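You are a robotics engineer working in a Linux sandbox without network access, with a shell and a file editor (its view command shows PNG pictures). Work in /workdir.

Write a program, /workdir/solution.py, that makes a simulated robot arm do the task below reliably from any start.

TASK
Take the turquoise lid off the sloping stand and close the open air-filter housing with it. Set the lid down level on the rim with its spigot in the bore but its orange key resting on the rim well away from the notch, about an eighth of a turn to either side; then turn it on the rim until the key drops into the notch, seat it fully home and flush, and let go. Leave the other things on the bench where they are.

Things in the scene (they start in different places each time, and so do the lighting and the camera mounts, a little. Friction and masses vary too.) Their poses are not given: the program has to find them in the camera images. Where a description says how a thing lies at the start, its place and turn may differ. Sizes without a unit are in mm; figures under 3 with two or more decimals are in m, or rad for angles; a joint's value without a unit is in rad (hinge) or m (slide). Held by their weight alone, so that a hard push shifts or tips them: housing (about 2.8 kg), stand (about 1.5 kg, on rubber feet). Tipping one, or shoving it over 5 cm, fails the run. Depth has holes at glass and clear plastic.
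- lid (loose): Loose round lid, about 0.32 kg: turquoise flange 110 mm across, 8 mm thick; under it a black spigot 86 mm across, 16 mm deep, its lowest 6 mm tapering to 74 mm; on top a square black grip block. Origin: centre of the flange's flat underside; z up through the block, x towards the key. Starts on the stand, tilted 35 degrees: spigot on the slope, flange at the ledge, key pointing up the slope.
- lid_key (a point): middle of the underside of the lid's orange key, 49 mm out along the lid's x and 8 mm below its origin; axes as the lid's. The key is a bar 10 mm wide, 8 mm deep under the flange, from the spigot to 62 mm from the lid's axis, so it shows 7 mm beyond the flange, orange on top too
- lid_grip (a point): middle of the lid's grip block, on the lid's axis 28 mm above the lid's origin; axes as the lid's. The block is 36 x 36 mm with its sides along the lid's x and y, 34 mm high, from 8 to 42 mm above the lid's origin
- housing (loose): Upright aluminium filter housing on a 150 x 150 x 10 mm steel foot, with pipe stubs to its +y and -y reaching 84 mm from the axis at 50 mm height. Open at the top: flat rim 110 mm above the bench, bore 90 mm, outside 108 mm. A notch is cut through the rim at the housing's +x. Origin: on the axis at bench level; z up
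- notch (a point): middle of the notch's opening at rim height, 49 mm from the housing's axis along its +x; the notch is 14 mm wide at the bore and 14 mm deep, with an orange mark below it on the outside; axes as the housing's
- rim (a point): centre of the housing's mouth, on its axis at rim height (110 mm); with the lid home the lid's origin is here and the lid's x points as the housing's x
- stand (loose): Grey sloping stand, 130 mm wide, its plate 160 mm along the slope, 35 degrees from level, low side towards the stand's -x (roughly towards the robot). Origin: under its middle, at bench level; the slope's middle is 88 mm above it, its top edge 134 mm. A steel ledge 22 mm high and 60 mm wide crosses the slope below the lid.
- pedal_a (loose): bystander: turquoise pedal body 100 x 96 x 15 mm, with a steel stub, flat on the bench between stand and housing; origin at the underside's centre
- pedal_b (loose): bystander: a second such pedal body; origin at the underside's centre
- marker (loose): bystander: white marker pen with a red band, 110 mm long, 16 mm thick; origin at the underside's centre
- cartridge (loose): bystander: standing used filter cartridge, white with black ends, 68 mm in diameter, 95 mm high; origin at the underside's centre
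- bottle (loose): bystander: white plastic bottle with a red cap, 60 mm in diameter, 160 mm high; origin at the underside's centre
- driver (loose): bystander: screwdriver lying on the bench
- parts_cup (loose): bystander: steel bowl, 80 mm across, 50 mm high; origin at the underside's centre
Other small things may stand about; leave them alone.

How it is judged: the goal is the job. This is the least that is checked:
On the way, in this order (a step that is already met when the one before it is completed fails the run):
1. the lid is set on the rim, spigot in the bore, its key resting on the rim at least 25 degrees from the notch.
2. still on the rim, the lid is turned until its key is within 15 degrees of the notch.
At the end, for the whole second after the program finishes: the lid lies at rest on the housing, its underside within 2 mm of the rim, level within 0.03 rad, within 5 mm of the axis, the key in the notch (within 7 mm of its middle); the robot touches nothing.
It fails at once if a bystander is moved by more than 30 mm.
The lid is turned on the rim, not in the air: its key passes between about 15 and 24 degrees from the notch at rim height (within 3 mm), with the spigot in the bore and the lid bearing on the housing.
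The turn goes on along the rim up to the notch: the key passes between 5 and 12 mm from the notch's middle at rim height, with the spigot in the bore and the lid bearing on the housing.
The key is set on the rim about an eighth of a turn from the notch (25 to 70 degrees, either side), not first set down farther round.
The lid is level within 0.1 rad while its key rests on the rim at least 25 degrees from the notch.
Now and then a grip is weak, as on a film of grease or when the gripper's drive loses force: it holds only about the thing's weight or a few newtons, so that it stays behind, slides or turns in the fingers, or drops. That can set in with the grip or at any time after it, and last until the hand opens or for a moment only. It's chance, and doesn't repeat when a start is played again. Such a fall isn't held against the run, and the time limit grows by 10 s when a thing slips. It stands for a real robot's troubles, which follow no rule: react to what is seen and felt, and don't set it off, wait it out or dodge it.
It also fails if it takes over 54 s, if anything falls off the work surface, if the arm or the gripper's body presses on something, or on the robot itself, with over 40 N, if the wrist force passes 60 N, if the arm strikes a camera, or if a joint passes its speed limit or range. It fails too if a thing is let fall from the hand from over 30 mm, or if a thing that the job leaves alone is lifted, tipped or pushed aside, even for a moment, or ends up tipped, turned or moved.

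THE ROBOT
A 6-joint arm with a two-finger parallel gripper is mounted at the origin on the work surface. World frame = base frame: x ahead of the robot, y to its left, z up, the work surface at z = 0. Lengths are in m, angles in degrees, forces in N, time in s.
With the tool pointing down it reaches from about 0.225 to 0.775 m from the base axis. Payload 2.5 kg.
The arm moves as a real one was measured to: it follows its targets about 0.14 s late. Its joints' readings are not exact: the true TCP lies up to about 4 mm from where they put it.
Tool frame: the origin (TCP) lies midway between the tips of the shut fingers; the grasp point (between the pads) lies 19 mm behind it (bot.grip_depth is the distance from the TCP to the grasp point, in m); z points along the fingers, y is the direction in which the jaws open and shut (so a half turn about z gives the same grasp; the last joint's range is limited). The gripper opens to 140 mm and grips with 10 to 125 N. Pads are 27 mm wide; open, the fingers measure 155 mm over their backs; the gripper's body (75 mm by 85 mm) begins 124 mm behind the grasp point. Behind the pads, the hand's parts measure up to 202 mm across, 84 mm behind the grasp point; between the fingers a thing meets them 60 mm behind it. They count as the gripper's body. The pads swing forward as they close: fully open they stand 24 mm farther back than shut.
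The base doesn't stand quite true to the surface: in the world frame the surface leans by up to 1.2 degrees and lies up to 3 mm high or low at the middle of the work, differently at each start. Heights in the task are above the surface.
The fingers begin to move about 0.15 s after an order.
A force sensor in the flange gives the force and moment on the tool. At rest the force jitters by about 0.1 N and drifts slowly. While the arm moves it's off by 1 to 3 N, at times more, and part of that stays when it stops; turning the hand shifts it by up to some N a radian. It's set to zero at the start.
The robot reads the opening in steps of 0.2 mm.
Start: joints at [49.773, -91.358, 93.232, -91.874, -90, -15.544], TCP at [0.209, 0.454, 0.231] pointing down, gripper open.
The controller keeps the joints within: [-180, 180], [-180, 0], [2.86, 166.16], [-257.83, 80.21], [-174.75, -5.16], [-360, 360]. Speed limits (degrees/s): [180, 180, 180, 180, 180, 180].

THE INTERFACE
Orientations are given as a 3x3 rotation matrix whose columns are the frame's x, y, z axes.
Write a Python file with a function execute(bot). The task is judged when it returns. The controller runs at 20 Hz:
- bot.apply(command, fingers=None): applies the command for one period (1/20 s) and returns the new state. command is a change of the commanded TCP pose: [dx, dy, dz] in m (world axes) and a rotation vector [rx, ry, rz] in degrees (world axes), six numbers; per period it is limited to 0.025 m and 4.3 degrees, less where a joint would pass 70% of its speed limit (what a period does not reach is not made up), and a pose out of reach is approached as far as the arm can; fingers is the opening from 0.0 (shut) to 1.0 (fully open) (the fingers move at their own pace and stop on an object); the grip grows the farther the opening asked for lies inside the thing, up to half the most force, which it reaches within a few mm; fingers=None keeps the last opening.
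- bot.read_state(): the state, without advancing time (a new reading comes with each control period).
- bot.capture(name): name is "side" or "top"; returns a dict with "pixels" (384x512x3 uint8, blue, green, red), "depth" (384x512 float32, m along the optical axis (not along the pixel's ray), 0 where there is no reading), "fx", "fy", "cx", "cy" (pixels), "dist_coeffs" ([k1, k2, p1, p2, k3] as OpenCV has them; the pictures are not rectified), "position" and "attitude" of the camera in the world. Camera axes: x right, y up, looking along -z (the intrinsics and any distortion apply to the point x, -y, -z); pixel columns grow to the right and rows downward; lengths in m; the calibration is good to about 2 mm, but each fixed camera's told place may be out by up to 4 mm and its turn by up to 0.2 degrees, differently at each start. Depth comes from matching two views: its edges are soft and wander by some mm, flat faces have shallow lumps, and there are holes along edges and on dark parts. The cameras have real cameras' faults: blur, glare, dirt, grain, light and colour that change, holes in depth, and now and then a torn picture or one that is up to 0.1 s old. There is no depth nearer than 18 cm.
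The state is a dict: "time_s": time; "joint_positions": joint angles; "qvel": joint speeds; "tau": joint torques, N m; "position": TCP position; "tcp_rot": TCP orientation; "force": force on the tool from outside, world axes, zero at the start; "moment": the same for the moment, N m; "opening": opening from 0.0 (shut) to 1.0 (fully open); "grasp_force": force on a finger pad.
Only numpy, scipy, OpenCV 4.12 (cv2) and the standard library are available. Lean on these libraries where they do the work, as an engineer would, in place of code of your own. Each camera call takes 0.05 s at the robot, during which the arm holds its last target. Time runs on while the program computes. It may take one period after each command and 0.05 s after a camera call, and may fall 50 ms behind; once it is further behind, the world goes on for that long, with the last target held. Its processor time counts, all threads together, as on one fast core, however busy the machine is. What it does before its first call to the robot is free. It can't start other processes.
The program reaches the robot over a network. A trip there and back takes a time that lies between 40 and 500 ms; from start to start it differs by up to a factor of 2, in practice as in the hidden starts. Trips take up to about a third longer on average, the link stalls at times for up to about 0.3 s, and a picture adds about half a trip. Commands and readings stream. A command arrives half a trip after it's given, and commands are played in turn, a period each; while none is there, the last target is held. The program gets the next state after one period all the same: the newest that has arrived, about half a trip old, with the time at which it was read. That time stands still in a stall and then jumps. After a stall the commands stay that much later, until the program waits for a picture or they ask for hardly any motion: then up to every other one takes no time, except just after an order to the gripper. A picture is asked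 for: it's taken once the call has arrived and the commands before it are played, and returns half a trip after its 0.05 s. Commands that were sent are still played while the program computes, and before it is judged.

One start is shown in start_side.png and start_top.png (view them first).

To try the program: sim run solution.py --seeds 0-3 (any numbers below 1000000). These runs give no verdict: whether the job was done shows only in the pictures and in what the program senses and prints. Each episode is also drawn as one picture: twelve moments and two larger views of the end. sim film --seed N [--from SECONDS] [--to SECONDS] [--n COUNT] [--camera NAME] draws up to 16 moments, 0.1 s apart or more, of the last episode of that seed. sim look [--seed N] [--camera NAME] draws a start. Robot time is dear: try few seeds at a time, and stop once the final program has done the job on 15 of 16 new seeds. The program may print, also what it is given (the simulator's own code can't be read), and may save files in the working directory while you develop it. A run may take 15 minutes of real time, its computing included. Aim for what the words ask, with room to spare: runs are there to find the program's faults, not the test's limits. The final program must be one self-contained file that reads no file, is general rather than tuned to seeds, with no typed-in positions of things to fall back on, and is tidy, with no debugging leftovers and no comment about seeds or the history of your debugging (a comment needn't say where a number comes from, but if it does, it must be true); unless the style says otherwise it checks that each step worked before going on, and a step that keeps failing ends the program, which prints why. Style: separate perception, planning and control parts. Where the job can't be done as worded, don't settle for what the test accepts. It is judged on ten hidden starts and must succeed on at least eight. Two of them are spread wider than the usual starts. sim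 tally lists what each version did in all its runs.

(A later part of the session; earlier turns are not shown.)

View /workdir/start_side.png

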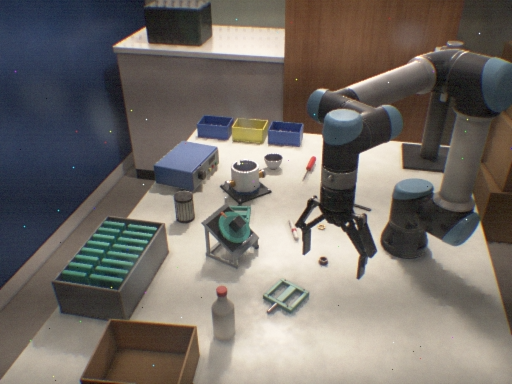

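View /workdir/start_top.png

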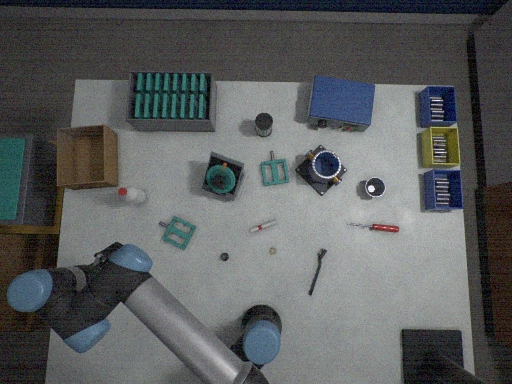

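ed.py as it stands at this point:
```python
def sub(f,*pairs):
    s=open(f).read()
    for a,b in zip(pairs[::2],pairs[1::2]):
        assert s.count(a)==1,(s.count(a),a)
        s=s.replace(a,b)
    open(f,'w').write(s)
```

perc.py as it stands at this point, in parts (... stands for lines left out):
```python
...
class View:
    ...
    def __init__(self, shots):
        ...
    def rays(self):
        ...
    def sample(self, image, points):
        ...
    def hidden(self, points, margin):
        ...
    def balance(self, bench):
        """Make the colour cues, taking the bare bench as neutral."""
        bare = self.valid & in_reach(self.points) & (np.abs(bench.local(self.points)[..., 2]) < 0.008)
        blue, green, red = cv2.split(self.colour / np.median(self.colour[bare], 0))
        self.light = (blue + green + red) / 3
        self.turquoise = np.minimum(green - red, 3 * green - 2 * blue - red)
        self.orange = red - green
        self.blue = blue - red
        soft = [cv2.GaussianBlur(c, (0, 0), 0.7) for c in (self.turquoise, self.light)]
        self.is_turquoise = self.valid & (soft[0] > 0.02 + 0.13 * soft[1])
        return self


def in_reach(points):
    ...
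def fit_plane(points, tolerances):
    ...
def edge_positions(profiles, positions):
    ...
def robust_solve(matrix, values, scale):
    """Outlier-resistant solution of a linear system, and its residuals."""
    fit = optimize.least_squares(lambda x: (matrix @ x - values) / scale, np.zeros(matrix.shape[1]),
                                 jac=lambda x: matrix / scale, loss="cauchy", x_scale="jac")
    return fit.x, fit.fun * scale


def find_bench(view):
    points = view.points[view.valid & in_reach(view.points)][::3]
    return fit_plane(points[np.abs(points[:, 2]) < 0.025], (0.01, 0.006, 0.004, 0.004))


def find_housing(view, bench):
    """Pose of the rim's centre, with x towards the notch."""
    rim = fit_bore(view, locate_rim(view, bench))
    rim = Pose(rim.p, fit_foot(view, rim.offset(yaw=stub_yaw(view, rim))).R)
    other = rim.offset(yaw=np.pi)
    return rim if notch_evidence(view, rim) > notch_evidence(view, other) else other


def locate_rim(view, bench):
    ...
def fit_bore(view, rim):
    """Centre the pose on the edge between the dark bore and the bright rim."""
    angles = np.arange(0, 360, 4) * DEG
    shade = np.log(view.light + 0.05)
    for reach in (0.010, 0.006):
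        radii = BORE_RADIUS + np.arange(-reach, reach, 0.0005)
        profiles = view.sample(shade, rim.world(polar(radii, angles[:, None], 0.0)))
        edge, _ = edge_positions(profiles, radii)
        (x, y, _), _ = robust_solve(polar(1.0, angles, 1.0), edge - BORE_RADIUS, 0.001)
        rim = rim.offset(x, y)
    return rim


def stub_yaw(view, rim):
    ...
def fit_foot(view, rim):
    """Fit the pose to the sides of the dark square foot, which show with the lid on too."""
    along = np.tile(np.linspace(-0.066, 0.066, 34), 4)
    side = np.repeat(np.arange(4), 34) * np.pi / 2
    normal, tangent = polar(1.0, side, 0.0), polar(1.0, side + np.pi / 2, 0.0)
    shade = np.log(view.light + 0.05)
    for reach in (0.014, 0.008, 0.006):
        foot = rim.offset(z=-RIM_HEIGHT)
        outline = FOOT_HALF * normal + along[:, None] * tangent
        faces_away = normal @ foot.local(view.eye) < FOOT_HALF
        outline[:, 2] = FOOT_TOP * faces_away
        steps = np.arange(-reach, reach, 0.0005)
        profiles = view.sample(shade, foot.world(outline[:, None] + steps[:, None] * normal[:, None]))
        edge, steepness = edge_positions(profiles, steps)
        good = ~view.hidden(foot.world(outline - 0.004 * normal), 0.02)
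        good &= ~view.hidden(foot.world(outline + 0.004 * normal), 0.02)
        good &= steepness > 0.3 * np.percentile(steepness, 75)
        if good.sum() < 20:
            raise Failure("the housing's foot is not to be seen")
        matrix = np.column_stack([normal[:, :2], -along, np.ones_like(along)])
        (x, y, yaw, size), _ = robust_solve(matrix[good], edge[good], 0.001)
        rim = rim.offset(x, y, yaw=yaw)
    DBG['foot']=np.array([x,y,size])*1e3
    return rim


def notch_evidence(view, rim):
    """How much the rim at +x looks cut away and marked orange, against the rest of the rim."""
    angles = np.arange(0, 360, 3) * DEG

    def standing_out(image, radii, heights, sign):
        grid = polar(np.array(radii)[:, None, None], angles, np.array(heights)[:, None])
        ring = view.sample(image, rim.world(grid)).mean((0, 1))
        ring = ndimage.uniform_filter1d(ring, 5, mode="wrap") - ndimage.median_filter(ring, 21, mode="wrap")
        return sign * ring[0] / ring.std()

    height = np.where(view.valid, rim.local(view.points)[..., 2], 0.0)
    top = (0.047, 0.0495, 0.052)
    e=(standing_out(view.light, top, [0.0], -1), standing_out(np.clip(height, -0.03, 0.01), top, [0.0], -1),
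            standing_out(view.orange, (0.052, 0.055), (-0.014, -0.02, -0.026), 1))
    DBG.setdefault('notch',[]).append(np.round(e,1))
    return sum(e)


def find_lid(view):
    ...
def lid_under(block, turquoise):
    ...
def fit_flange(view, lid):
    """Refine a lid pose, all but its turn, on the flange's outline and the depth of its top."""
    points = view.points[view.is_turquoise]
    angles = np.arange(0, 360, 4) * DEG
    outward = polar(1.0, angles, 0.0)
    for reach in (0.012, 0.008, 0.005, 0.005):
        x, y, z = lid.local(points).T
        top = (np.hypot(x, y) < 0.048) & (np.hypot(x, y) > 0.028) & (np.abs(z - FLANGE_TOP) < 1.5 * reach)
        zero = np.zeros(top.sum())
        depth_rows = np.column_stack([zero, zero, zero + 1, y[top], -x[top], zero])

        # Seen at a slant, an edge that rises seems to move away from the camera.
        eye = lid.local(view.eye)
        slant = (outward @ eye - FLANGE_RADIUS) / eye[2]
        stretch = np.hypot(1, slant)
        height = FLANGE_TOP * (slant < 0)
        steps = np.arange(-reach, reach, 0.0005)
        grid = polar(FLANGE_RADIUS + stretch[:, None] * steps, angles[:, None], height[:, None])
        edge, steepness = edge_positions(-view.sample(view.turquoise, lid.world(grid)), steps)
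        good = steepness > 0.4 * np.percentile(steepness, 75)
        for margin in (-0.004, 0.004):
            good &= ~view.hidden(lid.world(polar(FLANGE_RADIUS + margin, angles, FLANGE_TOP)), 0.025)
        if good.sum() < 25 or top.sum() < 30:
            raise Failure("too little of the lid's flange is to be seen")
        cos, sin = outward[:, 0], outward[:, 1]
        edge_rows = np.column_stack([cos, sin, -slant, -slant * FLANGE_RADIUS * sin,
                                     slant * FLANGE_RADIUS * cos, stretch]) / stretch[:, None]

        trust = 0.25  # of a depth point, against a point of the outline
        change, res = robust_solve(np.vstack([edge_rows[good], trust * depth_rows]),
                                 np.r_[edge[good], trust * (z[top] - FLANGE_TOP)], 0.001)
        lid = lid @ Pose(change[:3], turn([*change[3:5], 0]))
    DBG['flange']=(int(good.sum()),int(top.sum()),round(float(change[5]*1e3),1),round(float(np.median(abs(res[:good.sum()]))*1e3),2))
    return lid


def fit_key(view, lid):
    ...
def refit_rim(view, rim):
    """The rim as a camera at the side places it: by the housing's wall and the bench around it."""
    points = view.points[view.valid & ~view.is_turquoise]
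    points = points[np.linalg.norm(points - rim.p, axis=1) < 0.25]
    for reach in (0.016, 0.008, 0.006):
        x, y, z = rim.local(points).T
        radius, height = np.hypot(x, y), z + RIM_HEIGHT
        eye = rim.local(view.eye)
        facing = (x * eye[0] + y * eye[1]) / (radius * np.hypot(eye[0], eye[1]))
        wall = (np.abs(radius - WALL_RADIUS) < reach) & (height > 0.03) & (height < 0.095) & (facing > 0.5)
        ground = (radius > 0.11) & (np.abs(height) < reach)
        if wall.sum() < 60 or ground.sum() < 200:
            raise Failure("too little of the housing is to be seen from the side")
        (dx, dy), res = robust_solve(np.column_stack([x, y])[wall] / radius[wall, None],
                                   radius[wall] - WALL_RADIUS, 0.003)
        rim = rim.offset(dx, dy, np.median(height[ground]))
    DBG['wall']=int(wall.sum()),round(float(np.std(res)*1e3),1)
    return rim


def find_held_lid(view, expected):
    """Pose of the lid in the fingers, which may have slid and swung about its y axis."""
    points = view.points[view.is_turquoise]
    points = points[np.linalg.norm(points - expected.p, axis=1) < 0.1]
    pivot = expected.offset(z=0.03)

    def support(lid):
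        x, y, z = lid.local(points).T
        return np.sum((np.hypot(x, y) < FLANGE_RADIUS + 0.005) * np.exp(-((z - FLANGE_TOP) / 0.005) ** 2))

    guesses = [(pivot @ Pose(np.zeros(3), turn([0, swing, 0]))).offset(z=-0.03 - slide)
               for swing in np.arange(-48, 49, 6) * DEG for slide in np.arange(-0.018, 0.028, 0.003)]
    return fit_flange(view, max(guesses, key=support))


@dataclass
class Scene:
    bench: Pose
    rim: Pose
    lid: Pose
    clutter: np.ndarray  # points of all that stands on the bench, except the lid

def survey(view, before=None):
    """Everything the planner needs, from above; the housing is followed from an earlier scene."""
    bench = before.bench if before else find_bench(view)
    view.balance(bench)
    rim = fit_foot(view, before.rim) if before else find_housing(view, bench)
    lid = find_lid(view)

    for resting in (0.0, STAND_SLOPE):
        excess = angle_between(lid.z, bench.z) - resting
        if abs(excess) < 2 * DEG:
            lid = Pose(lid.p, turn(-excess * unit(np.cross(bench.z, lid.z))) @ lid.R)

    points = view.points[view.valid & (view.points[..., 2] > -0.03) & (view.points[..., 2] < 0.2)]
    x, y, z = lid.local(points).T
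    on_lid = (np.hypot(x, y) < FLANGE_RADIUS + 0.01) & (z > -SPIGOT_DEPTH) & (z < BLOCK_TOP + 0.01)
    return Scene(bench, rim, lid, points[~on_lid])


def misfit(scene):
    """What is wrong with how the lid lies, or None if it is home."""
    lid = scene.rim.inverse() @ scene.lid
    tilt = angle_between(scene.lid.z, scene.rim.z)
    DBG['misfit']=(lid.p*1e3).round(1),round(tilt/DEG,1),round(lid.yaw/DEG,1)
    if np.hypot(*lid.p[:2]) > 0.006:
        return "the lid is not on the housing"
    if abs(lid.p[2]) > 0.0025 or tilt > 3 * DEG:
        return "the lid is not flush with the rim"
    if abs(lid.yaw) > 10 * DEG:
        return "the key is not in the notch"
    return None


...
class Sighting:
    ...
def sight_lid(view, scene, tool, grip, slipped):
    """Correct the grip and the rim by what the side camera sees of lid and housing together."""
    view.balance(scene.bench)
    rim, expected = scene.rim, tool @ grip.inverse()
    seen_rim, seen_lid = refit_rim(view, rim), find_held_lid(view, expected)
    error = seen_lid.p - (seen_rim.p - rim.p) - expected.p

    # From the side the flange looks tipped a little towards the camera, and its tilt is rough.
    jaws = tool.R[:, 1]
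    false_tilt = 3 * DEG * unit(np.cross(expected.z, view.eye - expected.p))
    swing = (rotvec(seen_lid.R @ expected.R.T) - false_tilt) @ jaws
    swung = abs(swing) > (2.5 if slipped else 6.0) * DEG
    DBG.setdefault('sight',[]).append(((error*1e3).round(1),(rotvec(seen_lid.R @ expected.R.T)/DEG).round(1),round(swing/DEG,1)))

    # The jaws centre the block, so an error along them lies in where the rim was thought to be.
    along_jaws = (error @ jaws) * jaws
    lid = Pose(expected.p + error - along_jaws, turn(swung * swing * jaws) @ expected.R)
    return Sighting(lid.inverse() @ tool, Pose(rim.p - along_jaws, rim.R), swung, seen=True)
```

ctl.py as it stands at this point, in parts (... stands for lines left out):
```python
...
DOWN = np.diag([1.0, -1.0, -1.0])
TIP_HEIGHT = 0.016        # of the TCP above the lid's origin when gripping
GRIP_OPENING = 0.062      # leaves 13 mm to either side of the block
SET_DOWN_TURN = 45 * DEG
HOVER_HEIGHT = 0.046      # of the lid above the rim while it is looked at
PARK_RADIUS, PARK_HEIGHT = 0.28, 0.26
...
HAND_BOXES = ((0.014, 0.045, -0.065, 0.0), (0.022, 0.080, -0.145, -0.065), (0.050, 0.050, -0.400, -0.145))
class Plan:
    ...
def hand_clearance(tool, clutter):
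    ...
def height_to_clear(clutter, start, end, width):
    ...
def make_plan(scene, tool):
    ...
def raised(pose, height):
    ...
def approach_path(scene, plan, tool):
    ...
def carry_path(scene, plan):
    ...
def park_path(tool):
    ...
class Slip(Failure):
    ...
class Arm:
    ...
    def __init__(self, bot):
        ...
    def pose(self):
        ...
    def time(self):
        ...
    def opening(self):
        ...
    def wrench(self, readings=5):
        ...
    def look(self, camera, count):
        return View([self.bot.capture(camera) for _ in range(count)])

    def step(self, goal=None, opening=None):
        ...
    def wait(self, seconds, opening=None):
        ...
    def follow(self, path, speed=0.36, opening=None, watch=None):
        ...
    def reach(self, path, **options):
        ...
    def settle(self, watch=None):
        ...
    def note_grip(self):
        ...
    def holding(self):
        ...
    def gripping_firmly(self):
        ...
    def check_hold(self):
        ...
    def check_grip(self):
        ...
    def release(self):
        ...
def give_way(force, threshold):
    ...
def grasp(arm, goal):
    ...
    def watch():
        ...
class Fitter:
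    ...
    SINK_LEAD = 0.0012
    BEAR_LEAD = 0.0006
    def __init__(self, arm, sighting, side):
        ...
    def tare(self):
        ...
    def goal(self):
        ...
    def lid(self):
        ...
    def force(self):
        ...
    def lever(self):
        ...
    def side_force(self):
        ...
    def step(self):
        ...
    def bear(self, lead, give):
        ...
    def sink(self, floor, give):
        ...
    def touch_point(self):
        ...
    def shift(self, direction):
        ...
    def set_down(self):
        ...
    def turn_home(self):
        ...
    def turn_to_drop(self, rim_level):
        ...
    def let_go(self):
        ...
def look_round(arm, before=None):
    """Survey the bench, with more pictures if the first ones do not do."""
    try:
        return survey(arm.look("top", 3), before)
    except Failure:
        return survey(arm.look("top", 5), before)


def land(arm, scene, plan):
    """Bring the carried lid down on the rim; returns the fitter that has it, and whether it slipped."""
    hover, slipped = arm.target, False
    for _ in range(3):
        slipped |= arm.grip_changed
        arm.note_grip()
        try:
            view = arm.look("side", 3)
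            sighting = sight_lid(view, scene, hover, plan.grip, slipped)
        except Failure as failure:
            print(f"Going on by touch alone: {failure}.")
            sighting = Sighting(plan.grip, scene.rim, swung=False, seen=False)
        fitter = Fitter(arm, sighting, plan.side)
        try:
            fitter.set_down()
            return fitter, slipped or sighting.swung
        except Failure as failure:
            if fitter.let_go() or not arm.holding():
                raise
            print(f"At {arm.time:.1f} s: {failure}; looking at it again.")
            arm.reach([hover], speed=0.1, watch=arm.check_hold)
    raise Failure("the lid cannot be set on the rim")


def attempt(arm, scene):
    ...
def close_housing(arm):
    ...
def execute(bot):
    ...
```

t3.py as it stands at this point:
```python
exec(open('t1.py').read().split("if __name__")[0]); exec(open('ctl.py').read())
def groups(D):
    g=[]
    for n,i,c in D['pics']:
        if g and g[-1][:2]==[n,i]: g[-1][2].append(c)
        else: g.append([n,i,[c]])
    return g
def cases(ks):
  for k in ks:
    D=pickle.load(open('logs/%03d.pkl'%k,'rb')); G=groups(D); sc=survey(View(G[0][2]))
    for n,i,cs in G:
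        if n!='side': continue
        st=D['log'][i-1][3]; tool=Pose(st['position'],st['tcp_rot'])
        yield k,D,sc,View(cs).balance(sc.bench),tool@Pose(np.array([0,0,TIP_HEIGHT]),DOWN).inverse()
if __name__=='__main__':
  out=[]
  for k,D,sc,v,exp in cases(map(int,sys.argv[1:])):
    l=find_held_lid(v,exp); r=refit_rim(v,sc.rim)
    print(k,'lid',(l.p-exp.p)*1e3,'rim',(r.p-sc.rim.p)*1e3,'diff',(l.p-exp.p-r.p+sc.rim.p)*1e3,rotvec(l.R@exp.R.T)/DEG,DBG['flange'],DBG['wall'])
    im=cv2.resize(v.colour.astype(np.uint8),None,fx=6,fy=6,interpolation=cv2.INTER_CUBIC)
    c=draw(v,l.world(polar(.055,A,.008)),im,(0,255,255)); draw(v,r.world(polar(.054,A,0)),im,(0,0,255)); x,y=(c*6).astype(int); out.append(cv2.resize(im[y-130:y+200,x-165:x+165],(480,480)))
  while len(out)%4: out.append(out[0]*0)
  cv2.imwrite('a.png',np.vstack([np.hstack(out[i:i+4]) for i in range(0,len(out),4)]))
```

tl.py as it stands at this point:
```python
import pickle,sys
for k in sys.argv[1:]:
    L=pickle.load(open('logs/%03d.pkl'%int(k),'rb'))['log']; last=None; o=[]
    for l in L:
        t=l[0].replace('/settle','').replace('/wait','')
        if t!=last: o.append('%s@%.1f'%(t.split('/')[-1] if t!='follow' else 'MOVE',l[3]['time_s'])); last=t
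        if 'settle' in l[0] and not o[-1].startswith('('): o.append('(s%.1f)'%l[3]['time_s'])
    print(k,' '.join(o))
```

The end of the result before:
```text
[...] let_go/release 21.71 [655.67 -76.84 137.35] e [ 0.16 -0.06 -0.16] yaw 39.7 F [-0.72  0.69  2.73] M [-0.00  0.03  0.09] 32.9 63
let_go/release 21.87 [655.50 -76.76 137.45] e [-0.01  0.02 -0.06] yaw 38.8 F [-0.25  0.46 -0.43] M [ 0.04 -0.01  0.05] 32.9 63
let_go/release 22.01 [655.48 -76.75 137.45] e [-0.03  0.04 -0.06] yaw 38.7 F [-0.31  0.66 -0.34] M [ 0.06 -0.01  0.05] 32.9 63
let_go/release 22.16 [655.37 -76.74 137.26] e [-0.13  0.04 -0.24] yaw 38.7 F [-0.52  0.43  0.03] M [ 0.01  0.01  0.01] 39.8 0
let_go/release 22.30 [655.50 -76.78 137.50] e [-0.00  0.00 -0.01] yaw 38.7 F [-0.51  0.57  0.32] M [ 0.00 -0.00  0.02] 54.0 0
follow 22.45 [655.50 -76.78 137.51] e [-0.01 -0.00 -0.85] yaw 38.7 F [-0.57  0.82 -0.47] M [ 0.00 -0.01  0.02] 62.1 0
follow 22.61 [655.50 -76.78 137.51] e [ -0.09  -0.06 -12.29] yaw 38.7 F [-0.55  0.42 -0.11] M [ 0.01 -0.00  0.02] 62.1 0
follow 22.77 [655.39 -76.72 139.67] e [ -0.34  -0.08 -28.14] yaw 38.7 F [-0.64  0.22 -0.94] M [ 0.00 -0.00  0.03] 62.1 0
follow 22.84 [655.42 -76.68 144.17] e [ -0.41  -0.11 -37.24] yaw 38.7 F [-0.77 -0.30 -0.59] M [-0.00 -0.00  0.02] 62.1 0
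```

```bash
cd /workdir; python3 - <<'E'
from ed import sub
sub('perc.py',
'''        self.blue = blue - red
        soft = [cv2.GaussianBlur(c, (0, 0), 0.7) for c in (self.turquoise, self.light)]
        self.is_turquoise = self.valid & (soft[0] > 0.02 + 0.13 * soft[1])
        return self
''','''        self.pick_turquoise(1.0)
        return self

    def pick_turquoise(self, strictness):
        cue, light = (cv2.GaussianBlur(image, (0, 0), 0.7) for image in (self.turquoise, self.light))
        self.is_turquoise = self.valid & (cue > strictness * (0.02 + 0.13 * light))


def despite_glare(find, view, *arguments):
    """Glare washes colours out, so a search that fails is repeated with paler turquoise allowed."""
    for strictness in (0.6, 0.35):
        try:
            return find(view, *arguments)
        except Failure:
            view.pick_turquoise(strictness)
    return find(view, *arguments)
''',
'''def find_housing(view, bench):
    """Pose of the rim's centre, with x towards the notch."""''','''def find_housing(view, bench):
    """Pose of the rim's centre with x towards the notch, and whether the notch was plain to see."""''',
'''    return rim if notch_evidence(view, rim) > notch_evidence(view, other) else other
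''','''    lead = notch_evidence(view, rim) - notch_evidence(view, other)
    return (rim if lead > 0 else other), abs(lead) > 4
''',
'''    clutter: np.ndarray  # points of all that stands on the bench, except the lid
''','''    clutter: np.ndarray  # points of the bench and all that stands on it, except the lid
    sure: bool           # of which side the notch is on
''',
'''    rim = fit_foot(view, before.rim) if before else find_housing(view, bench)
    lid = find_lid(view)

''','''    rim, sure = (fit_foot(view, before.rim), True) if before else find_housing(view, bench)
    lid = despite_glare(find_lid, view)

    # A lid that seems to lie level or on the stand's slope does so exactly.
''',
"        if abs(excess) < 2 * DEG:","        if 0 < abs(excess) < 2 * DEG:",
"points[~on_lid])","points[~on_lid], sure)",
"    if abs(lid.p[2]) > 0.0025 or tilt > 3 * DEG:","    if lid.p[2] + FLANGE_RADIUS * tilt > 0.005:",
"    if np.hypot(*lid.p[:2]) > 0.006:","    if np.hypot(*lid.p[:2]) > 0.006 or lid.p[2] < -0.006:",
"refit_rim(view, rim), find_held_lid(view, expected)\n    error = seen_lid.p - (seen_rim.p - rim.p) - expected.p\n",
'''refit_rim(view, rim), despite_glare(find_held_lid, view, expected)
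    error = seen_lid.p - (seen_rim.p - rim.p) - expected.p
    towards = unit(np.cross(np.cross(rim.z, view.eye - rim.p), rim.z))
    error -= 0.25 * (error @ towards) * towards  # distance from the camera is the least certain
''',
"unit(np.cross(expected.z, view.eye - expected.p))","np.cross(rim.z, towards)",
'''    e=(standing_out(view.light, top, [0.0], -1), standing_out(np.clip(height, -0.03, 0.01), top, [0.0], -1),
            standing_out(view.orange, (0.052, 0.055), (-0.014, -0.02, -0.026), 1))
    DBG.setdefault('notch',[]).append(np.round(e,1))
    return sum(e)
''','''    return (standing_out(view.orange, (0.052, 0.055), (-0.014, -0.020, -0.026))
            - standing_out(view.light, top, [0.0])
            - standing_out(np.clip(height, -0.03, 0.01), top, [0.0]))
''',
"heights, sign):","heights):","return sign * ring[0]","return ring[0]",
"(x, y, yaw, size), _ =","(x, y, yaw, _), _ =","    DBG['foot']=np.array([x,y,size])*1e3\n","",
'''        change, res = robust_solve(np.vstack([edge_rows[good], trust * depth_rows]),
                                 np.r_''','''        change = robust_solve(np.vstack([edge_rows[good], trust * depth_rows]),
                              np.r_''',
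'''    DBG['flange']=(int(good.sum()),int(top.sum()),round(float(change[5]*1e3),1),round(float(np.median(abs(res[:good.sum()]))*1e3),2))
''','''    DBG['flange']=(int(good.sum()),int(top.sum()),round(float(change[5]*1e3),1))
''',
'''        (dx, dy), res = robust_solve(np.column_stack([x, y])[wall] / radius[wall, None],
                                   radius''','''        dx, dy = robust_solve(np.column_stack([x, y])[wall] / radius[wall, None],
                              radius''',
"    DBG['wall']=int(wall.sum()),round(float(np.std(res)*1e3),1)\n","",
"(x, y, yaw, _), _ = robust","x, y, yaw, _ = robust","(x, y, _), _ = robust","x, y, _ = robust",
"a linear system, and its residuals.","a linear system.","return fit.x, fit.fun * scale","return fit.x",
)
sub('ctl.py',
'''        return View([self.bot.capture(camera) for _ in range(count)])''','''        return [self.bot.capture(camera) for _ in range(count)]''',
'''    try:
        return survey(arm.look("top", 3), before)
    except Failure:
        return survey(arm.look("top", 5), before)
''','''    try:
        scene = survey(View(arm.look("top", 3)), before)
        if scene.sure:
            return scene
    except Failure as failure:
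        print(f"Looking again: {failure}.")
    return survey(View(arm.look("top", 7)), before)
''',
'''            view = arm.look("side", 3)
            sighting = sight_lid(view, scene''','''            sighting = sight_lid(View(arm.look("side", 3)), scene''')
E
cat > build.sh <<'E'
cat head.py perc.py ctl.py wrap.py > dev.py
cat head.py perc.py ctl.py | grep -v '^ *DBG' > solution.py
E
sh build.sh; cat > t8.py <<'E'
exec(open('t3.py').read().split("if __name__=='__main__':\n  out=[]\n  for k,D")[0])
import glob
S=[pickle.load(open(f,'rb'))['top'] for f in sorted(glob.glob('data2/*'))]+[groups(pickle.load(open('logs/%03d.pkl'%k,'rb')))[0][2] for k in (23,8)]
W=[]
for k,cs in enumerate(S):
    v=View(cs); sc=survey(v); l0=find_lid(v); r=[]
    for s in(.6,.35):
        v.pick_turquoise(s)
        try: l=find_lid(v); r+=[np.linalg.norm(l.p-l0.p)*1e3,np.linalg.norm(rotvec(l.R@l0.R.T))/DEG]
        except Failure as e: r+=[99,99]; print(k,s,e)
    W.append(r)
    if not sc.sure or abs(sc.rim.yaw)>1: print(k,'unsure',sc.rim.yaw/DEG)
print(np.sort(W,0)[-4:])
E
OMP_NUM_THREADS=1 python3 t8.py; cat solution.py
```

```text
7 0.35 the lid is not to be seen lying block upward
18 unsure 29.320723933029115
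[[ 0.1  0.2  0.2  0.3]
 [ 0.2  0.3  0.3  0.5]
 [ 0.3  0.4  0.3  0.7]
 [ 0.4  0.6 99.  99. ]]
"""Close the air-filter housing with its keyed lid.

Perception finds the bench, the housing and the lid in the camera pictures,
planning turns those into tool poses, and control plays them, feeling its way
wherever the lid touches the housing.  Units are m, rad, N and s.
"""
from collections import deque
from dataclasses import dataclass

import cv2
import numpy as np
from scipy import ndimage, optimize
from scipy.spatial.transform import Rotation

cv2.setNumThreads(1)

DEG = np.pi / 180

FLANGE_RADIUS = 0.055
FLANGE_TOP = 0.008
SPIGOT_DEPTH = 0.016
KEY_DEPTH = 0.008
BLOCK_WIDTH = 0.036
BLOCK_TOP = 0.042

RIM_HEIGHT = 0.110
BORE_RADIUS = 0.045
WALL_RADIUS = 0.054
FOOT_HALF = 0.075
FOOT_TOP = 0.010
STAND_SLOPE = 35 * DEG

PERIOD = 0.05
LAST_LOOK_BY = 48.0  # a later check by camera could run past the time limit
FULL_OPENING = 0.140
SENSOR_TO_TCP = 0.32


class Failure(Exception):
    """A step did not work; the text says why."""


# ------------------------------------------------------------------ geometry

def unit(v):
    return v / np.linalg.norm(v)


def turn(rotvec):
    return Rotation.from_rotvec(rotvec).as_matrix()


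def rotvec(matrix):
    return Rotation.from_matrix(matrix).as_rotvec()


def angle_between(a, b):
    return np.arccos(np.clip(unit(a) @ unit(b), -1, 1))


def axes(z, x_hint=(1.0, 0.0, 0.0)):
    """Rotation matrix with the given z axis and its x as near the hint as can be."""
    z = unit(z)
    y = unit(np.cross(z, x_hint))
    return np.column_stack([np.cross(y, z), y, z])


def polar(radius, angle, height):
    """Points from cylinder coordinates, which are broadcast together."""
    radius, angle, height = np.broadcast_arrays(radius, angle, height)
    return np.stack([radius * np.cos(angle), radius * np.sin(angle), height], -1)


@dataclass
class Pose:
    p: np.ndarray
    R: np.ndarray

    def __matmul__(self, other):
        return Pose(self.p + self.R @ other.p, self.R @ other.R)

    def inverse(self):
        return Pose(-self.R.T @ self.p, self.R.T)

    def world(self, points):
        return np.asarray(points) @ self.R.T + self.p

    def local(self, points):
        return (np.asarray(points) - self.p) @ self.R

    def offset(self, x=0.0, y=0.0, z=0.0, yaw=0.0):
        """This pose shifted along its own axes and turned about its own z."""
        return self @ Pose(np.array([x, y, z]), turn([0, 0, yaw]))

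    @property
    def z(self):
        return self.R[:, 2]

    @property
    def yaw(self):
        return np.arctan2(self.R[1, 0], self.R[0, 0])


# ---------------------------------------------------------------- perception

class View:
    """A few pictures of a still scene from one camera, merged."""

    _rays = {}

    def __init__(self, shots):
        shot = shots[0]
        self.eye = np.array(shot["position"])
        self.camera = Pose(self.eye, np.array(shot["attitude"]) @ np.diag([1.0, -1.0, -1.0]))
        self.K = np.array([[shot["fx"], 0, shot["cx"]], [0, shot["fy"], shot["cy"]], [0, 0, 1]])
        self.distortion = np.array(shot["dist_coeffs"], float)
        self.colour = np.median([s["pixels"] for s in shots], 0).astype(np.float32)

        depths = np.sort([s["depth"] for s in shots], 0)
        holes = (depths <= 0).sum(0)[None]
        last = len(shots) - 1
        middle = [np.minimum((holes + last + k) // 2, last) for k in (0, 1)]
        self.depth = np.mean([np.take_along_axis(depths, m, 0)[0] for m in middle], 0)
        self.valid = self.depth > 0
        self.points = self.camera.world(self.rays() * self.depth[..., None])

    def rays(self):
        key = self.K.tobytes() + self.distortion.tobytes()
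        if key not in self._rays:
            rows, cols = self.depth.shape
            pixels = np.mgrid[:rows, :cols][::-1].reshape(2, -1).T.astype(np.float32)
            flat = cv2.undistortPoints(pixels[:, None], self.K, self.distortion)
            self._rays[key] = np.dstack([flat.reshape(rows, cols, 2), np.ones((rows, cols))])
        return self._rays[key]

    def sample(self, image, points):
        """Values of a one-channel image where the world points appear."""
        seen = self.camera.local(points).reshape(-1, 3)
        pixels = cv2.projectPoints(seen, np.zeros(3), np.zeros(3), self.K, self.distortion)[0]
        values = ndimage.map_coordinates(image, pixels[:, 0, ::-1].T, order=1, mode="nearest")
        return values.reshape(np.shape(points)[:-1])

    def hidden(self, points, margin):
        """Whether something stands in front of the points by more than the margin."""
        depth = np.where(self.valid, self.depth, 10.0)
        return self.sample(depth, points) < self.camera.local(points)[..., 2] - margin

    def balance(self, bench):
        """Make the colour cues, taking the bare bench as neutral."""
        bare = self.valid & in_reach(self.points) & (np.abs(bench.local(self.points)[..., 2]) < 0.008)
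        blue, green, red = cv2.split(self.colour / np.median(self.colour[bare], 0))
        self.light = (blue + green + red) / 3
        self.turquoise = np.minimum(green - red, 3 * green - 2 * blue - red)
        self.orange = red - green
        self.pick_turquoise(1.0)
        return self

    def pick_turquoise(self, strictness):
        cue, light = (cv2.GaussianBlur(image, (0, 0), 0.7) for image in (self.turquoise, self.light))
        self.is_turquoise = self.valid & (cue > strictness * (0.02 + 0.13 * light))


def despite_glare(find, view, *arguments):
    """Glare washes colours out, so a search that fails is repeated with paler turquoise allowed."""
    for strictness in (0.6, 0.35):
        try:
            return find(view, *arguments)
        except Failure:
            view.pick_turquoise(strictness)
    return find(view, *arguments)


def in_reach(points):
    distance = np.hypot(points[..., 0], points[..., 1])
    return (distance > 0.2) & (distance < 0.8) & (points[..., 0] > 0)


def fit_plane(points, tolerances):
    """Plane through most of the points, as a pose at their middle with z upward."""
    kept = points
    for tolerance in tolerances:
        middle = kept.mean(0)
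        normal = np.linalg.eigh(np.cov(kept.T))[1][:, 0]
        near = np.abs((points - middle) @ normal) < tolerance
        if near.sum() >= 10:
            kept = points[near]
    return Pose(middle, axes(normal if normal[2] > 0 else -normal))


def edge_positions(profiles, positions):
    """Place and steepness of the steepest rise along each row of profiles."""
    slope = np.gradient(profiles, axis=1)
    steepest = slope.max(1)
    peak = positions[slope.argmax(1)]
    weight = np.clip(slope - 0.5 * steepest[:, None], 1e-9, None)
    weight *= np.abs(positions - peak[:, None]) < 0.004
    return weight @ positions / weight.sum(1), steepest


def robust_solve(matrix, values, scale):
    """Outlier-resistant solution of a linear system."""
    fit = optimize.least_squares(lambda x: (matrix @ x - values) / scale, np.zeros(matrix.shape[1]),
                                 jac=lambda x: matrix / scale, loss="cauchy", x_scale="jac")
    return fit.x


def find_bench(view):
    points = view.points[view.valid & in_reach(view.points)][::3]
    return fit_plane(points[np.abs(points[:, 2]) < 0.025], (0.01, 0.006, 0.004, 0.004))


def find_housing(view, bench):
    """Pose of the rim's centre with x towards the notch, and whether the notch was plain to see."""
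    rim = fit_bore(view, locate_rim(view, bench))
    rim = Pose(rim.p, fit_foot(view, rim.offset(yaw=stub_yaw(view, rim))).R)
    other = rim.offset(yaw=np.pi)
    lead = notch_evidence(view, rim) - notch_evidence(view, other)
    return (rim if lead > 0 else other), abs(lead) > 4


def locate_rim(view, bench):
    """Find a ring at rim height with nothing that high inside or around it."""
    cell, half = 0.003, 300
    points = bench.local(view.points[view.valid & in_reach(view.points)])
    points = points[(points[:, 2] > RIM_HEIGHT - 0.03) & (points[:, 2] < RIM_HEIGHT + 0.06)]
    index = np.clip(np.round(points[:, :2] / cell).astype(int) + half, 0, 2 * half)
    high = np.zeros((2 * half + 1,) * 2, np.float32)
    high[index[:, 0], index[:, 1]] = 1
    high = cv2.morphologyEx(high, cv2.MORPH_CLOSE, np.ones((2, 2)))
    radius = np.hypot(*np.mgrid[-25:26, -25:26]) * cell
    ring = np.abs(radius - (BORE_RADIUS + WALL_RADIUS) / 2) < 0.005
    inside, outside = radius < 0.036, (radius > 0.063) & (radius < 0.074)
    match = cv2.filter2D(high, -1, ring / ring.sum() - inside / inside.sum() - outside / outside.sum())
    if match.max() < 0.45:
        raise Failure("the housing is not to be seen")
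    x, y = (np.array(np.unravel_index(match.argmax(), match.shape)) - half) * cell
    return bench.offset(x, y, RIM_HEIGHT)


def fit_bore(view, rim):
    """Centre the pose on the edge between the dark bore and the bright rim."""
    angles = np.arange(0, 360, 4) * DEG
    shade = np.log(view.light + 0.05)
    for reach in (0.010, 0.006):
        radii = BORE_RADIUS + np.arange(-reach, reach, 0.0005)
        profiles = view.sample(shade, rim.world(polar(radii, angles[:, None], 0.0)))
        edge, _ = edge_positions(profiles, radii)
        x, y, _ = robust_solve(polar(1.0, angles, 1.0), edge - BORE_RADIUS, 0.001)
        rim = rim.offset(x, y)
    return rim


def stub_yaw(view, rim):
    """Turn, up to a half turn, that puts the pipe stubs on the y axis."""
    x, y, z = rim.local(view.points[view.valid]).T
    radius, height = np.hypot(x, y), z + RIM_HEIGHT
    stub = (radius > 0.064) & (radius < 0.088) & (height > 0.040) & (height < 0.075)
    yaws = np.arange(180) * DEG
    votes = np.exp(8 * np.cos(2 * (np.arctan2(y[stub], x[stub]) - yaws[:, None]))).sum(1)
    return yaws[votes.argmax()] - np.pi / 2


def fit_foot(view, rim):
    """Fit the pose to the sides of the dark square foot, which show with the lid on too."""
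    along = np.tile(np.linspace(-0.066, 0.066, 34), 4)
    side = np.repeat(np.arange(4), 34) * np.pi / 2
    normal, tangent = polar(1.0, side, 0.0), polar(1.0, side + np.pi / 2, 0.0)
    shade = np.log(view.light + 0.05)
    for reach in (0.014, 0.008, 0.006):
        foot = rim.offset(z=-RIM_HEIGHT)
        outline = FOOT_HALF * normal + along[:, None] * tangent
        faces_away = normal @ foot.local(view.eye) < FOOT_HALF
        outline[:, 2] = FOOT_TOP * faces_away
        steps = np.arange(-reach, reach, 0.0005)
        profiles = view.sample(shade, foot.world(outline[:, None] + steps[:, None] * normal[:, None]))
        edge, steepness = edge_positions(profiles, steps)
        good = ~view.hidden(foot.world(outline - 0.004 * normal), 0.02)
        good &= ~view.hidden(foot.world(outline + 0.004 * normal), 0.02)
        good &= steepness > 0.3 * np.percentile(steepness, 75)
        if good.sum() < 20:
            raise Failure("the housing's foot is not to be seen")
        matrix = np.column_stack([normal[:, :2], -along, np.ones_like(along)])
        x, y, yaw, _ = robust_solve(matrix[good], edge[good], 0.001)
        rim = rim.offset(x, y, yaw=yaw)
    return rim


def notch_evidence(view, rim):
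    """How much the rim at +x looks cut away and marked orange, against the rest of the rim."""
    angles = np.arange(0, 360, 3) * DEG

    def standing_out(image, radii, heights):
        grid = polar(np.array(radii)[:, None, None], angles, np.array(heights)[:, None])
        ring = view.sample(image, rim.world(grid)).mean((0, 1))
        ring = ndimage.uniform_filter1d(ring, 5, mode="wrap") - ndimage.median_filter(ring, 21, mode="wrap")
        return ring[0] / ring.std()

    height = np.where(view.valid, rim.local(view.points)[..., 2], 0.0)
    top = (0.047, 0.0495, 0.052)
    return (standing_out(view.orange, (0.052, 0.055), (-0.014, -0.020, -0.026))
            - standing_out(view.light, top, [0.0])
            - standing_out(np.clip(height, -0.03, 0.01), top, [0.0]))


def find_lid(view):
    """Pose of the lid lying block upward anywhere in reach."""
    height = view.points[..., 2].astype(np.float32)
    wanted = view.valid & in_reach(view.points) & (height < 0.2)
    turquoise = wanted & view.is_turquoise
    share = cv2.blur(turquoise.astype(np.float32), (25, 25))
    rise = height - cv2.blur(height * turquoise, (25, 25)) / np.maximum(share, 1e-3)
    blocks, count = ndimage.label(wanted & ~turquoise & (share > 0.2) & (rise > 0.015) & (rise < 0.055))
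    sizes = np.bincount(blocks.ravel(), minlength=count + 1)
    flange_points = view.points[turquoise]
    guesses = [lid_under(view.points[blocks == label], flange_points)
               for label in range(1, count + 1) if sizes[label] >= 30]
    likeness, lid = max(guesses, key=lambda guess: guess[0], default=(0, None))
    if likeness < 0.4:
        raise Failure("the lid is not to be seen lying block upward")
    return fit_key(view, fit_flange(view, lid))


def lid_under(block, turquoise):
    """Take the points for the grip block: how like a flange is what lies under it (0 to 1), and its pose."""
    rise = BLOCK_TOP - FLANGE_TOP
    top = np.median(block, 0)
    face = Pose(top - [0, 0, rise], np.eye(3))
    for radius in (0.06, 0.053, 0.053):
        near = turquoise[np.linalg.norm(turquoise - face.p, axis=1) < radius]
        if len(near) < 100:
            return 0.0, None
        plane = fit_plane(near, (0.008, 0.005, 0.004))
        on_top = np.abs(plane.local(block)[:, 2] - rise) < 0.008
        if on_top.sum() < 20:
            return 0.0, None
        top = block[on_top].mean(0)
        face = Pose(top - plane.local(top)[2] * plane.z, plane.R)
    x, y, z = face.local(near).T
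    flat = np.abs(z) < 0.005
    sectors = np.histogram(np.arctan2(y, x)[flat & (np.hypot(x, y) > 0.03)], 12, (-np.pi, np.pi))[0]
    return np.mean(sectors >= 8) * flat.mean(), face.offset(z=-FLANGE_TOP)


def fit_flange(view, lid):
    """Refine a lid pose, all but its turn, on the flange's outline and the depth of its top."""
    points = view.points[view.is_turquoise]
    angles = np.arange(0, 360, 4) * DEG
    outward = polar(1.0, angles, 0.0)
    for reach in (0.012, 0.008, 0.005, 0.005):
        x, y, z = lid.local(points).T
        top = (np.hypot(x, y) < 0.048) & (np.hypot(x, y) > 0.028) & (np.abs(z - FLANGE_TOP) < 1.5 * reach)
        zero = np.zeros(top.sum())
        depth_rows = np.column_stack([zero, zero, zero + 1, y[top], -x[top], zero])

        # Seen at a slant, an edge that rises seems to move away from the camera.
        eye = lid.local(view.eye)
        slant = (outward @ eye - FLANGE_RADIUS) / eye[2]
        stretch = np.hypot(1, slant)
        height = FLANGE_TOP * (slant < 0)
        steps = np.arange(-reach, reach, 0.0005)
        grid = polar(FLANGE_RADIUS + stretch[:, None] * steps, angles[:, None], height[:, None])
        edge, steepness = edge_positions(-view.sample(view.turquoise, lid.world(grid)), steps)
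        good = steepness > 0.4 * np.percentile(steepness, 75)
< truncated lines 370-628 >
...opening is None else opening / FULL_OPENING)
        self.target = goal
        self.fresh = self.time > before
        if self.fresh:
            self.forces.append(np.r_[self.state["force"], self.state["moment"]])
        opening, squeeze = self.feel
        self.grip_changed |= abs(self.opening - opening) > 0.00033 or abs(self.state["grasp_force"] - squeeze) > 3.5

    def wait(self, seconds, opening=None):
        end = self.time + seconds
        while self.time < end:
            self.step(opening=opening)

    def follow(self, path, speed=0.36, opening=None, watch=None):
        """Glide through the poses, each leg overlapping the one before, and come to rest."""
        # Rotation vectors from the downward pose never wind the wrist past a half turn.
        knots = np.array([np.r_[pose.p, rotvec(pose.R @ DOWN)] for pose in [self.target, *path]])
        legs = np.diff(knots, axis=0)
        legs = legs[np.abs(legs).max(1) > 1e-5]
        lengths, angles = (np.linalg.norm(part, axis=1) for part in (legs[:, :3], legs[:, 3:]))
        times = np.max([lengths / speed, np.sqrt(lengths / 0.5), angles / (60 * DEG)], 0) * np.pi / 2 + 0.1
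        overlaps = 0.3 * np.minimum(times, np.r_[0, times[:-1]])
        ends = np.cumsum(times - overlaps)
        for t in np.arange(PERIOD, ends.max(initial=0) + PERIOD, PERIOD):
            share = (1 - np.cos(np.pi * np.clip(1 + (t - ends) / times, 0, 1))) / 2
            knot = knots[0] + share @ legs
            self.step(Pose(knot[:3], turn(knot[3:]) @ DOWN), opening)
            if watch:
                watch()
        self.settle(watch)

    def reach(self, path, **options):
        """Follow the path and make up for what the controller may have left out."""
        for _ in range(2):
            self.follow(path, **options)
            if (np.linalg.norm(self.pose.p - self.target.p) < 0.002
                    and np.linalg.norm(rotvec(self.pose.R @ self.target.R.T)) < 0.7 * DEG):
                return
            self.target, path = self.pose, path[-1:]
        raise Failure("the arm cannot reach where it has to go")

    def settle(self, watch=None):
        start = self.time
        while self.time < start + 1.5:
            self.step()
            if watch:
                watch()
            if np.abs(self.state["qvel"]).max() < 0.4 and np.linalg.norm(self.pose.p - self.target.p) < 0.001:
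                return

    def note_grip(self):
        """Remember how the grip feels; a slip shows as a change in opening or pad force."""
        self.feel = self.opening, self.state["grasp_force"]
        self.grip_changed = False

    def holding(self):
        return 0.7 * BLOCK_WIDTH < self.opening < 1.5 * BLOCK_WIDTH

    def gripping_firmly(self):
        return abs(self.opening - BLOCK_WIDTH) < 0.005 and self.state["grasp_force"] > 30

    def check_hold(self):
        if not self.holding():
            raise Slip("the lid left the fingers")

    def check_grip(self):
        self.check_hold()
        if self.grip_changed:
            raise Slip("the lid shifted in the fingers")

    def release(self):
        """Open the fingers gently and wait until they are clear of the block."""
        for opening in np.linspace(0.026, GRIP_OPENING, 8):
            self.step(opening=opening)
        end = self.time + 1.5
        while self.opening < GRIP_OPENING - 0.004:
            if self.time > end:
                raise Failure("the fingers do not open")
            self.step()


def give_way(force, threshold):
    """The step for one period that eases a force beyond the threshold."""
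    size = np.linalg.norm(force)
    if size <= threshold:
        return np.zeros_like(force)
    return force / size * min(0.0008 * (size - threshold), 0.005) * PERIOD


def grasp(arm, goal):
    """Lower the open fingers round the block and close them, giving way to it."""
    rest = arm.wrench()[:3]

    def watch():
        if (arm.wrench(2)[:3] - rest) @ goal.z < -12:
            raise Failure("the fingers met something on the way down to the block")

    arm.follow([goal.offset(z=-0.008), goal], speed=0.09, watch=watch)
    jaws = goal.R[:, 1]
    for widest in (0.054, 0.042, 0.042, 0.042):
        for opening in np.arange(widest, 0.028, -0.001):
            force = arm.wrench(2)[:3] - rest
            sideways = give_way((force @ jaws) * jaws, 3.0)
            back = give_way(min(force @ goal.z, 0) * goal.z, 8.0)
            arm.step(Pose(arm.target.p + arm.fresh * (sideways + back), goal.R), opening)
        end = arm.time + 1.0
        while arm.time < end and not arm.gripping_firmly():
            arm.step(opening=0.0)
        arm.wait(0.25, opening=0.0)
        if arm.gripping_firmly():
            arm.note_grip()
            return
        print("The grip is not firm; gripping again.")
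        arm.release()
    raise Failure("the block cannot be gripped firmly")


class Fitter:
    """Works the held lid into the housing by touch, in the rim's frame.

    The arm is springy, about 10 N to the mm.  Its target is kept no more than a
    short lead below where it is read to be, which makes it sink in the open and
    bear with a bounded force on what it meets, however late the readings come.
    """

    SINK_LEAD = 0.0012
    BEAR_LEAD = 0.0006

    def __init__(self, arm, sighting, side):
        self.arm, self.side = arm, side
        self.rim, self.grip, self.seen = sighting.rim, sighting.grip, sighting.seen
        self.centre = np.zeros(2)
        self.height = SPIGOT_DEPTH + 0.004 if self.seen else HOVER_HEIGHT - 0.01
        self.yaw = side * SET_DOWN_TURN
        self.tare()

    def tare(self):
        """Take the readings as they are with the lid hanging free."""
        self.rest = self.arm.wrench()
        self.sag = self.arm.pose.p - self.arm.target.p

    def goal(self):
        return self.rim.offset(*self.centre, self.height, self.yaw) @ self.grip

    def lid(self):
        tool = self.arm.pose
        return self.rim.inverse() @ Pose(tool.p - self.sag, tool.R) @ self.grip.inverse()

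    def force(self):
        return (self.arm.wrench(2) - self.rest)[:3] @ self.rim.R

    def lever(self):
        """From the force sensor to the middle of the spigot's end."""
        sensor = (self.rim.inverse() @ self.arm.pose).offset(z=-SENSOR_TO_TCP)
        return self.lid().offset(z=-SPIGOT_DEPTH).p - sensor.p

    def side_force(self):
        """Once the hand has turned, the force reading is off; the moment then tells it better."""
        force, moment = (self.arm.wrench(2) - self.rest).reshape(2, 3) @ self.rim.R
        if abs(self.yaw - self.side * SET_DOWN_TURN) < 3 * DEG:
            return force[:2]
        lever = self.lever()
        return (np.array([moment[1], -moment[0]]) + lever[:2] * force[2]) / lever[2]

    def step(self):
        self.arm.step(self.goal())
        self.arm.check_grip()
        if np.linalg.norm(self.force()) > 35:
            raise Failure("the lid jams")

    def bear(self, lead, give):
        """One period of sinking or bearing down, giving way to side forces."""
        self.height = max(self.height - 0.005 * PERIOD, self.lid().p[2] - lead)
        if self.arm.fresh:
            self.centre += give_way(self.side_force(), give)
        self.step()

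    def sink(self, floor, give):
        """Let the lid down until it stands on something flat; returns its height."""
        start, trail, touched = self.arm.time, deque(maxlen=7), self.lid().p
        while self.arm.time < start + 15:
            self.bear(self.SINK_LEAD, give)
            place, borne = self.lid().p, self.force()[2] > 3
            if not borne:
                touched = place
            # Borne by the taper, the lid sinks only as far as it moves sideways.
            unexplained = touched[2] - place[2] - np.hypot(*(touched - place)[:2])
            if place[2] < floor or unexplained > 0.0035:
                raise Slip("the hand sinks farther than the lid can")
            if self.arm.fresh:
                trail.append(place[2] if borne else np.nan)
            if (len(trail) == trail.maxlen and np.ptp(trail) < 0.00012
                    and np.linalg.norm(self.side_force()) < give + 1.5):
                return place[2]
        raise Failure("the lid does not come to rest")

    def touch_point(self):
        """Where the lid is borne, from its axis."""
        force, moment = (self.arm.wrench() - self.rest).reshape(2, 3) @ self.rim.R
        moment = moment - np.cross(self.lever(), force)
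        return np.array([-moment[1], moment[0]]) / force[2]

    def shift(self, direction):
        """Lift the lid just clear and move it sideways; tells whether the bore's wall stopped it."""
        self.height = self.lid().p[2] + 0.001
        for _ in range(8):
            self.step()
        for tick in range(36):
            if tick < 28:
                self.centre += 0.0002 * direction
            self.step()
            if self.force()[:2] @ direction < -4:
                self.centre = self.lid().p[:2] - 0.002 * direction
                return True
        return False

    def set_down(self):
        """Spigot into the bore and key onto the rim."""
        above = self.rim.offset(z=HOVER_HEIGHT - 0.01, yaw=self.yaw) @ self.grip
        self.arm.reach([above, self.goal()], speed=0.05, watch=self.arm.check_grip)
        self.arm.wait(0.2)
        self.tare()
        walled = False
        for _ in range(4):
            height = self.sink(KEY_DEPTH - (0.0045 if self.seen else 0.009), give=1.2)
            if walled or height < KEY_DEPTH + 0.0045:
                return
            touch = unit(self.touch_point())
            if self.seen and touch @ polar(1.0, self.yaw, 0.0)[:2] > np.cos(30 * DEG):
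                raise Slip("the key meets the rim too early")
            print("The spigot seems to stand on the rim; feeling for the bore.")
            walled = self.shift(-touch)
        raise Failure("the spigot does not find the bore")

    def turn_home(self):
        """Turn the lid on the rim until the key drops, and seat it; tells whether it went all the way."""
        for _ in range(8):
            self.bear(self.BEAR_LEAD, give=2.5)
        rim_level = self.lid().p[2]
        while True:
            self.turn_to_drop(rim_level)
            try:
                depth = rim_level - self.sink(rim_level - KEY_DEPTH - 0.004, give=2.5)
            except Slip as slip:
                print(f"Over the notch {slip}; the camera will tell whether it is home.")
                return False
            if depth > 0.002:
                return depth > KEY_DEPTH - 0.0025
            rim_level -= depth

    def turn_to_drop(self, rim_level):
        rate, trail = 0.0, deque([self.lid().p[2]], maxlen=10)
        while self.side * self.lid().yaw > -10 * DEG:
            to_go = self.side * self.yaw
            if self.arm.fresh and to_go > -11 * DEG:
                rate = min(rate + 2 * DEG, np.clip(2.5 * (to_go - 6 * DEG), 4 * DEG, 16 * DEG))
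                self.yaw -= self.side * rate * PERIOD
            self.bear(self.BEAR_LEAD, give=2.5)
            lid = self.lid()
            trail.append(lid.p[2])
            if abs(lid.yaw) < 10 * DEG and lid.p[2] < max(trail) - 0.0004:
                self.yaw = lid.yaw - self.side * 2.5 * DEG
                return
            if lid.p[2] < rim_level - 0.002:
                raise Slip("the lid gives way in the fingers")
        raise Failure("the key does not find the notch")

    def let_go(self):
        """If the housing has the lid, take the load off and open the fingers; tells whether it did."""
        height = self.lid().p[2]
        borne = self.force()[2] > 3 and height < SPIGOT_DEPTH + 0.008
        if not self.arm.holding() or not (borne or height < SPIGOT_DEPTH - 0.002):
            return False
        self.height = height
        self.arm.step(self.goal())
        self.arm.wait(0.15)
        self.arm.release()
        return True


# ------------------------------------------------------------------- the job

def look_round(arm, before=None):
    """Survey the bench, with more pictures if the first ones do not do."""
    try:
        scene = survey(View(arm.look("top", 3)), before)
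        if scene.sure:
            return scene
    except Failure as failure:
        print(f"Looking again: {failure}.")
    return survey(View(arm.look("top", 7)), before)


def land(arm, scene, plan):
    """Bring the carried lid down on the rim; returns the fitter that has it, and whether it slipped."""
    hover, slipped = arm.target, False
    for _ in range(3):
        slipped |= arm.grip_changed
        arm.note_grip()
        try:
            sighting = sight_lid(View(arm.look("side", 3)), scene, hover, plan.grip, slipped)
        except Failure as failure:
            print(f"Going on by touch alone: {failure}.")
            sighting = Sighting(plan.grip, scene.rim, swung=False, seen=False)
        fitter = Fitter(arm, sighting, plan.side)
        try:
            fitter.set_down()
            return fitter, slipped or sighting.swung
        except Failure as failure:
            if fitter.let_go() or not arm.holding():
                raise
            print(f"At {arm.time:.1f} s: {failure}; looking at it again.")
            arm.reach([hover], speed=0.1, watch=arm.check_hold)
    raise Failure("the lid cannot be set on the rim")


def attempt(arm, scene):
    """One go at the job from wherever the lid lies; tells whether it was felt to go fully home."""
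    plan = make_plan(scene, arm.target)
    arm.reach(approach_path(scene, plan, arm.target), opening=GRIP_OPENING)
    grasp(arm, scene.lid @ plan.grip)
    arm.reach(carry_path(scene, plan), speed=0.3, watch=arm.check_hold)
    fitter, slipped = land(arm, scene, plan)
    try:
        if slipped:
            raise Slip("the lid no longer sits square in the fingers")
        return fitter.turn_home()
    finally:
        fitter.let_go()


def close_housing(arm):
    scene = look_round(arm)
    for _ in range(4):
        trouble, felt_home = None, False
        try:
            felt_home = attempt(arm, scene)
        except Failure as failure:
            if arm.holding():
                raise
            trouble = str(failure)
        if felt_home and arm.time > LAST_LOOK_BY:
            arm.follow(park_path(arm.target)[:1])
            print("The lid was felt to go home; there is no time to look at it.")
            return
        arm.follow(park_path(arm.target))
        scene = look_round(arm, scene)
        trouble = trouble or misfit(scene)
        if not trouble:
            print("The lid is home and flush.")
            return
        print(f"At {arm.time:.1f} s: {trouble}; taking the lid up again.")
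    raise Failure(f"after four attempts, {trouble}")


def execute(bot):
    arm = Arm(bot)
    try:
        close_housing(arm)
    except Failure as failure:
        print(f"Stopped at {arm.time:.1f} s: {failure}.")
```

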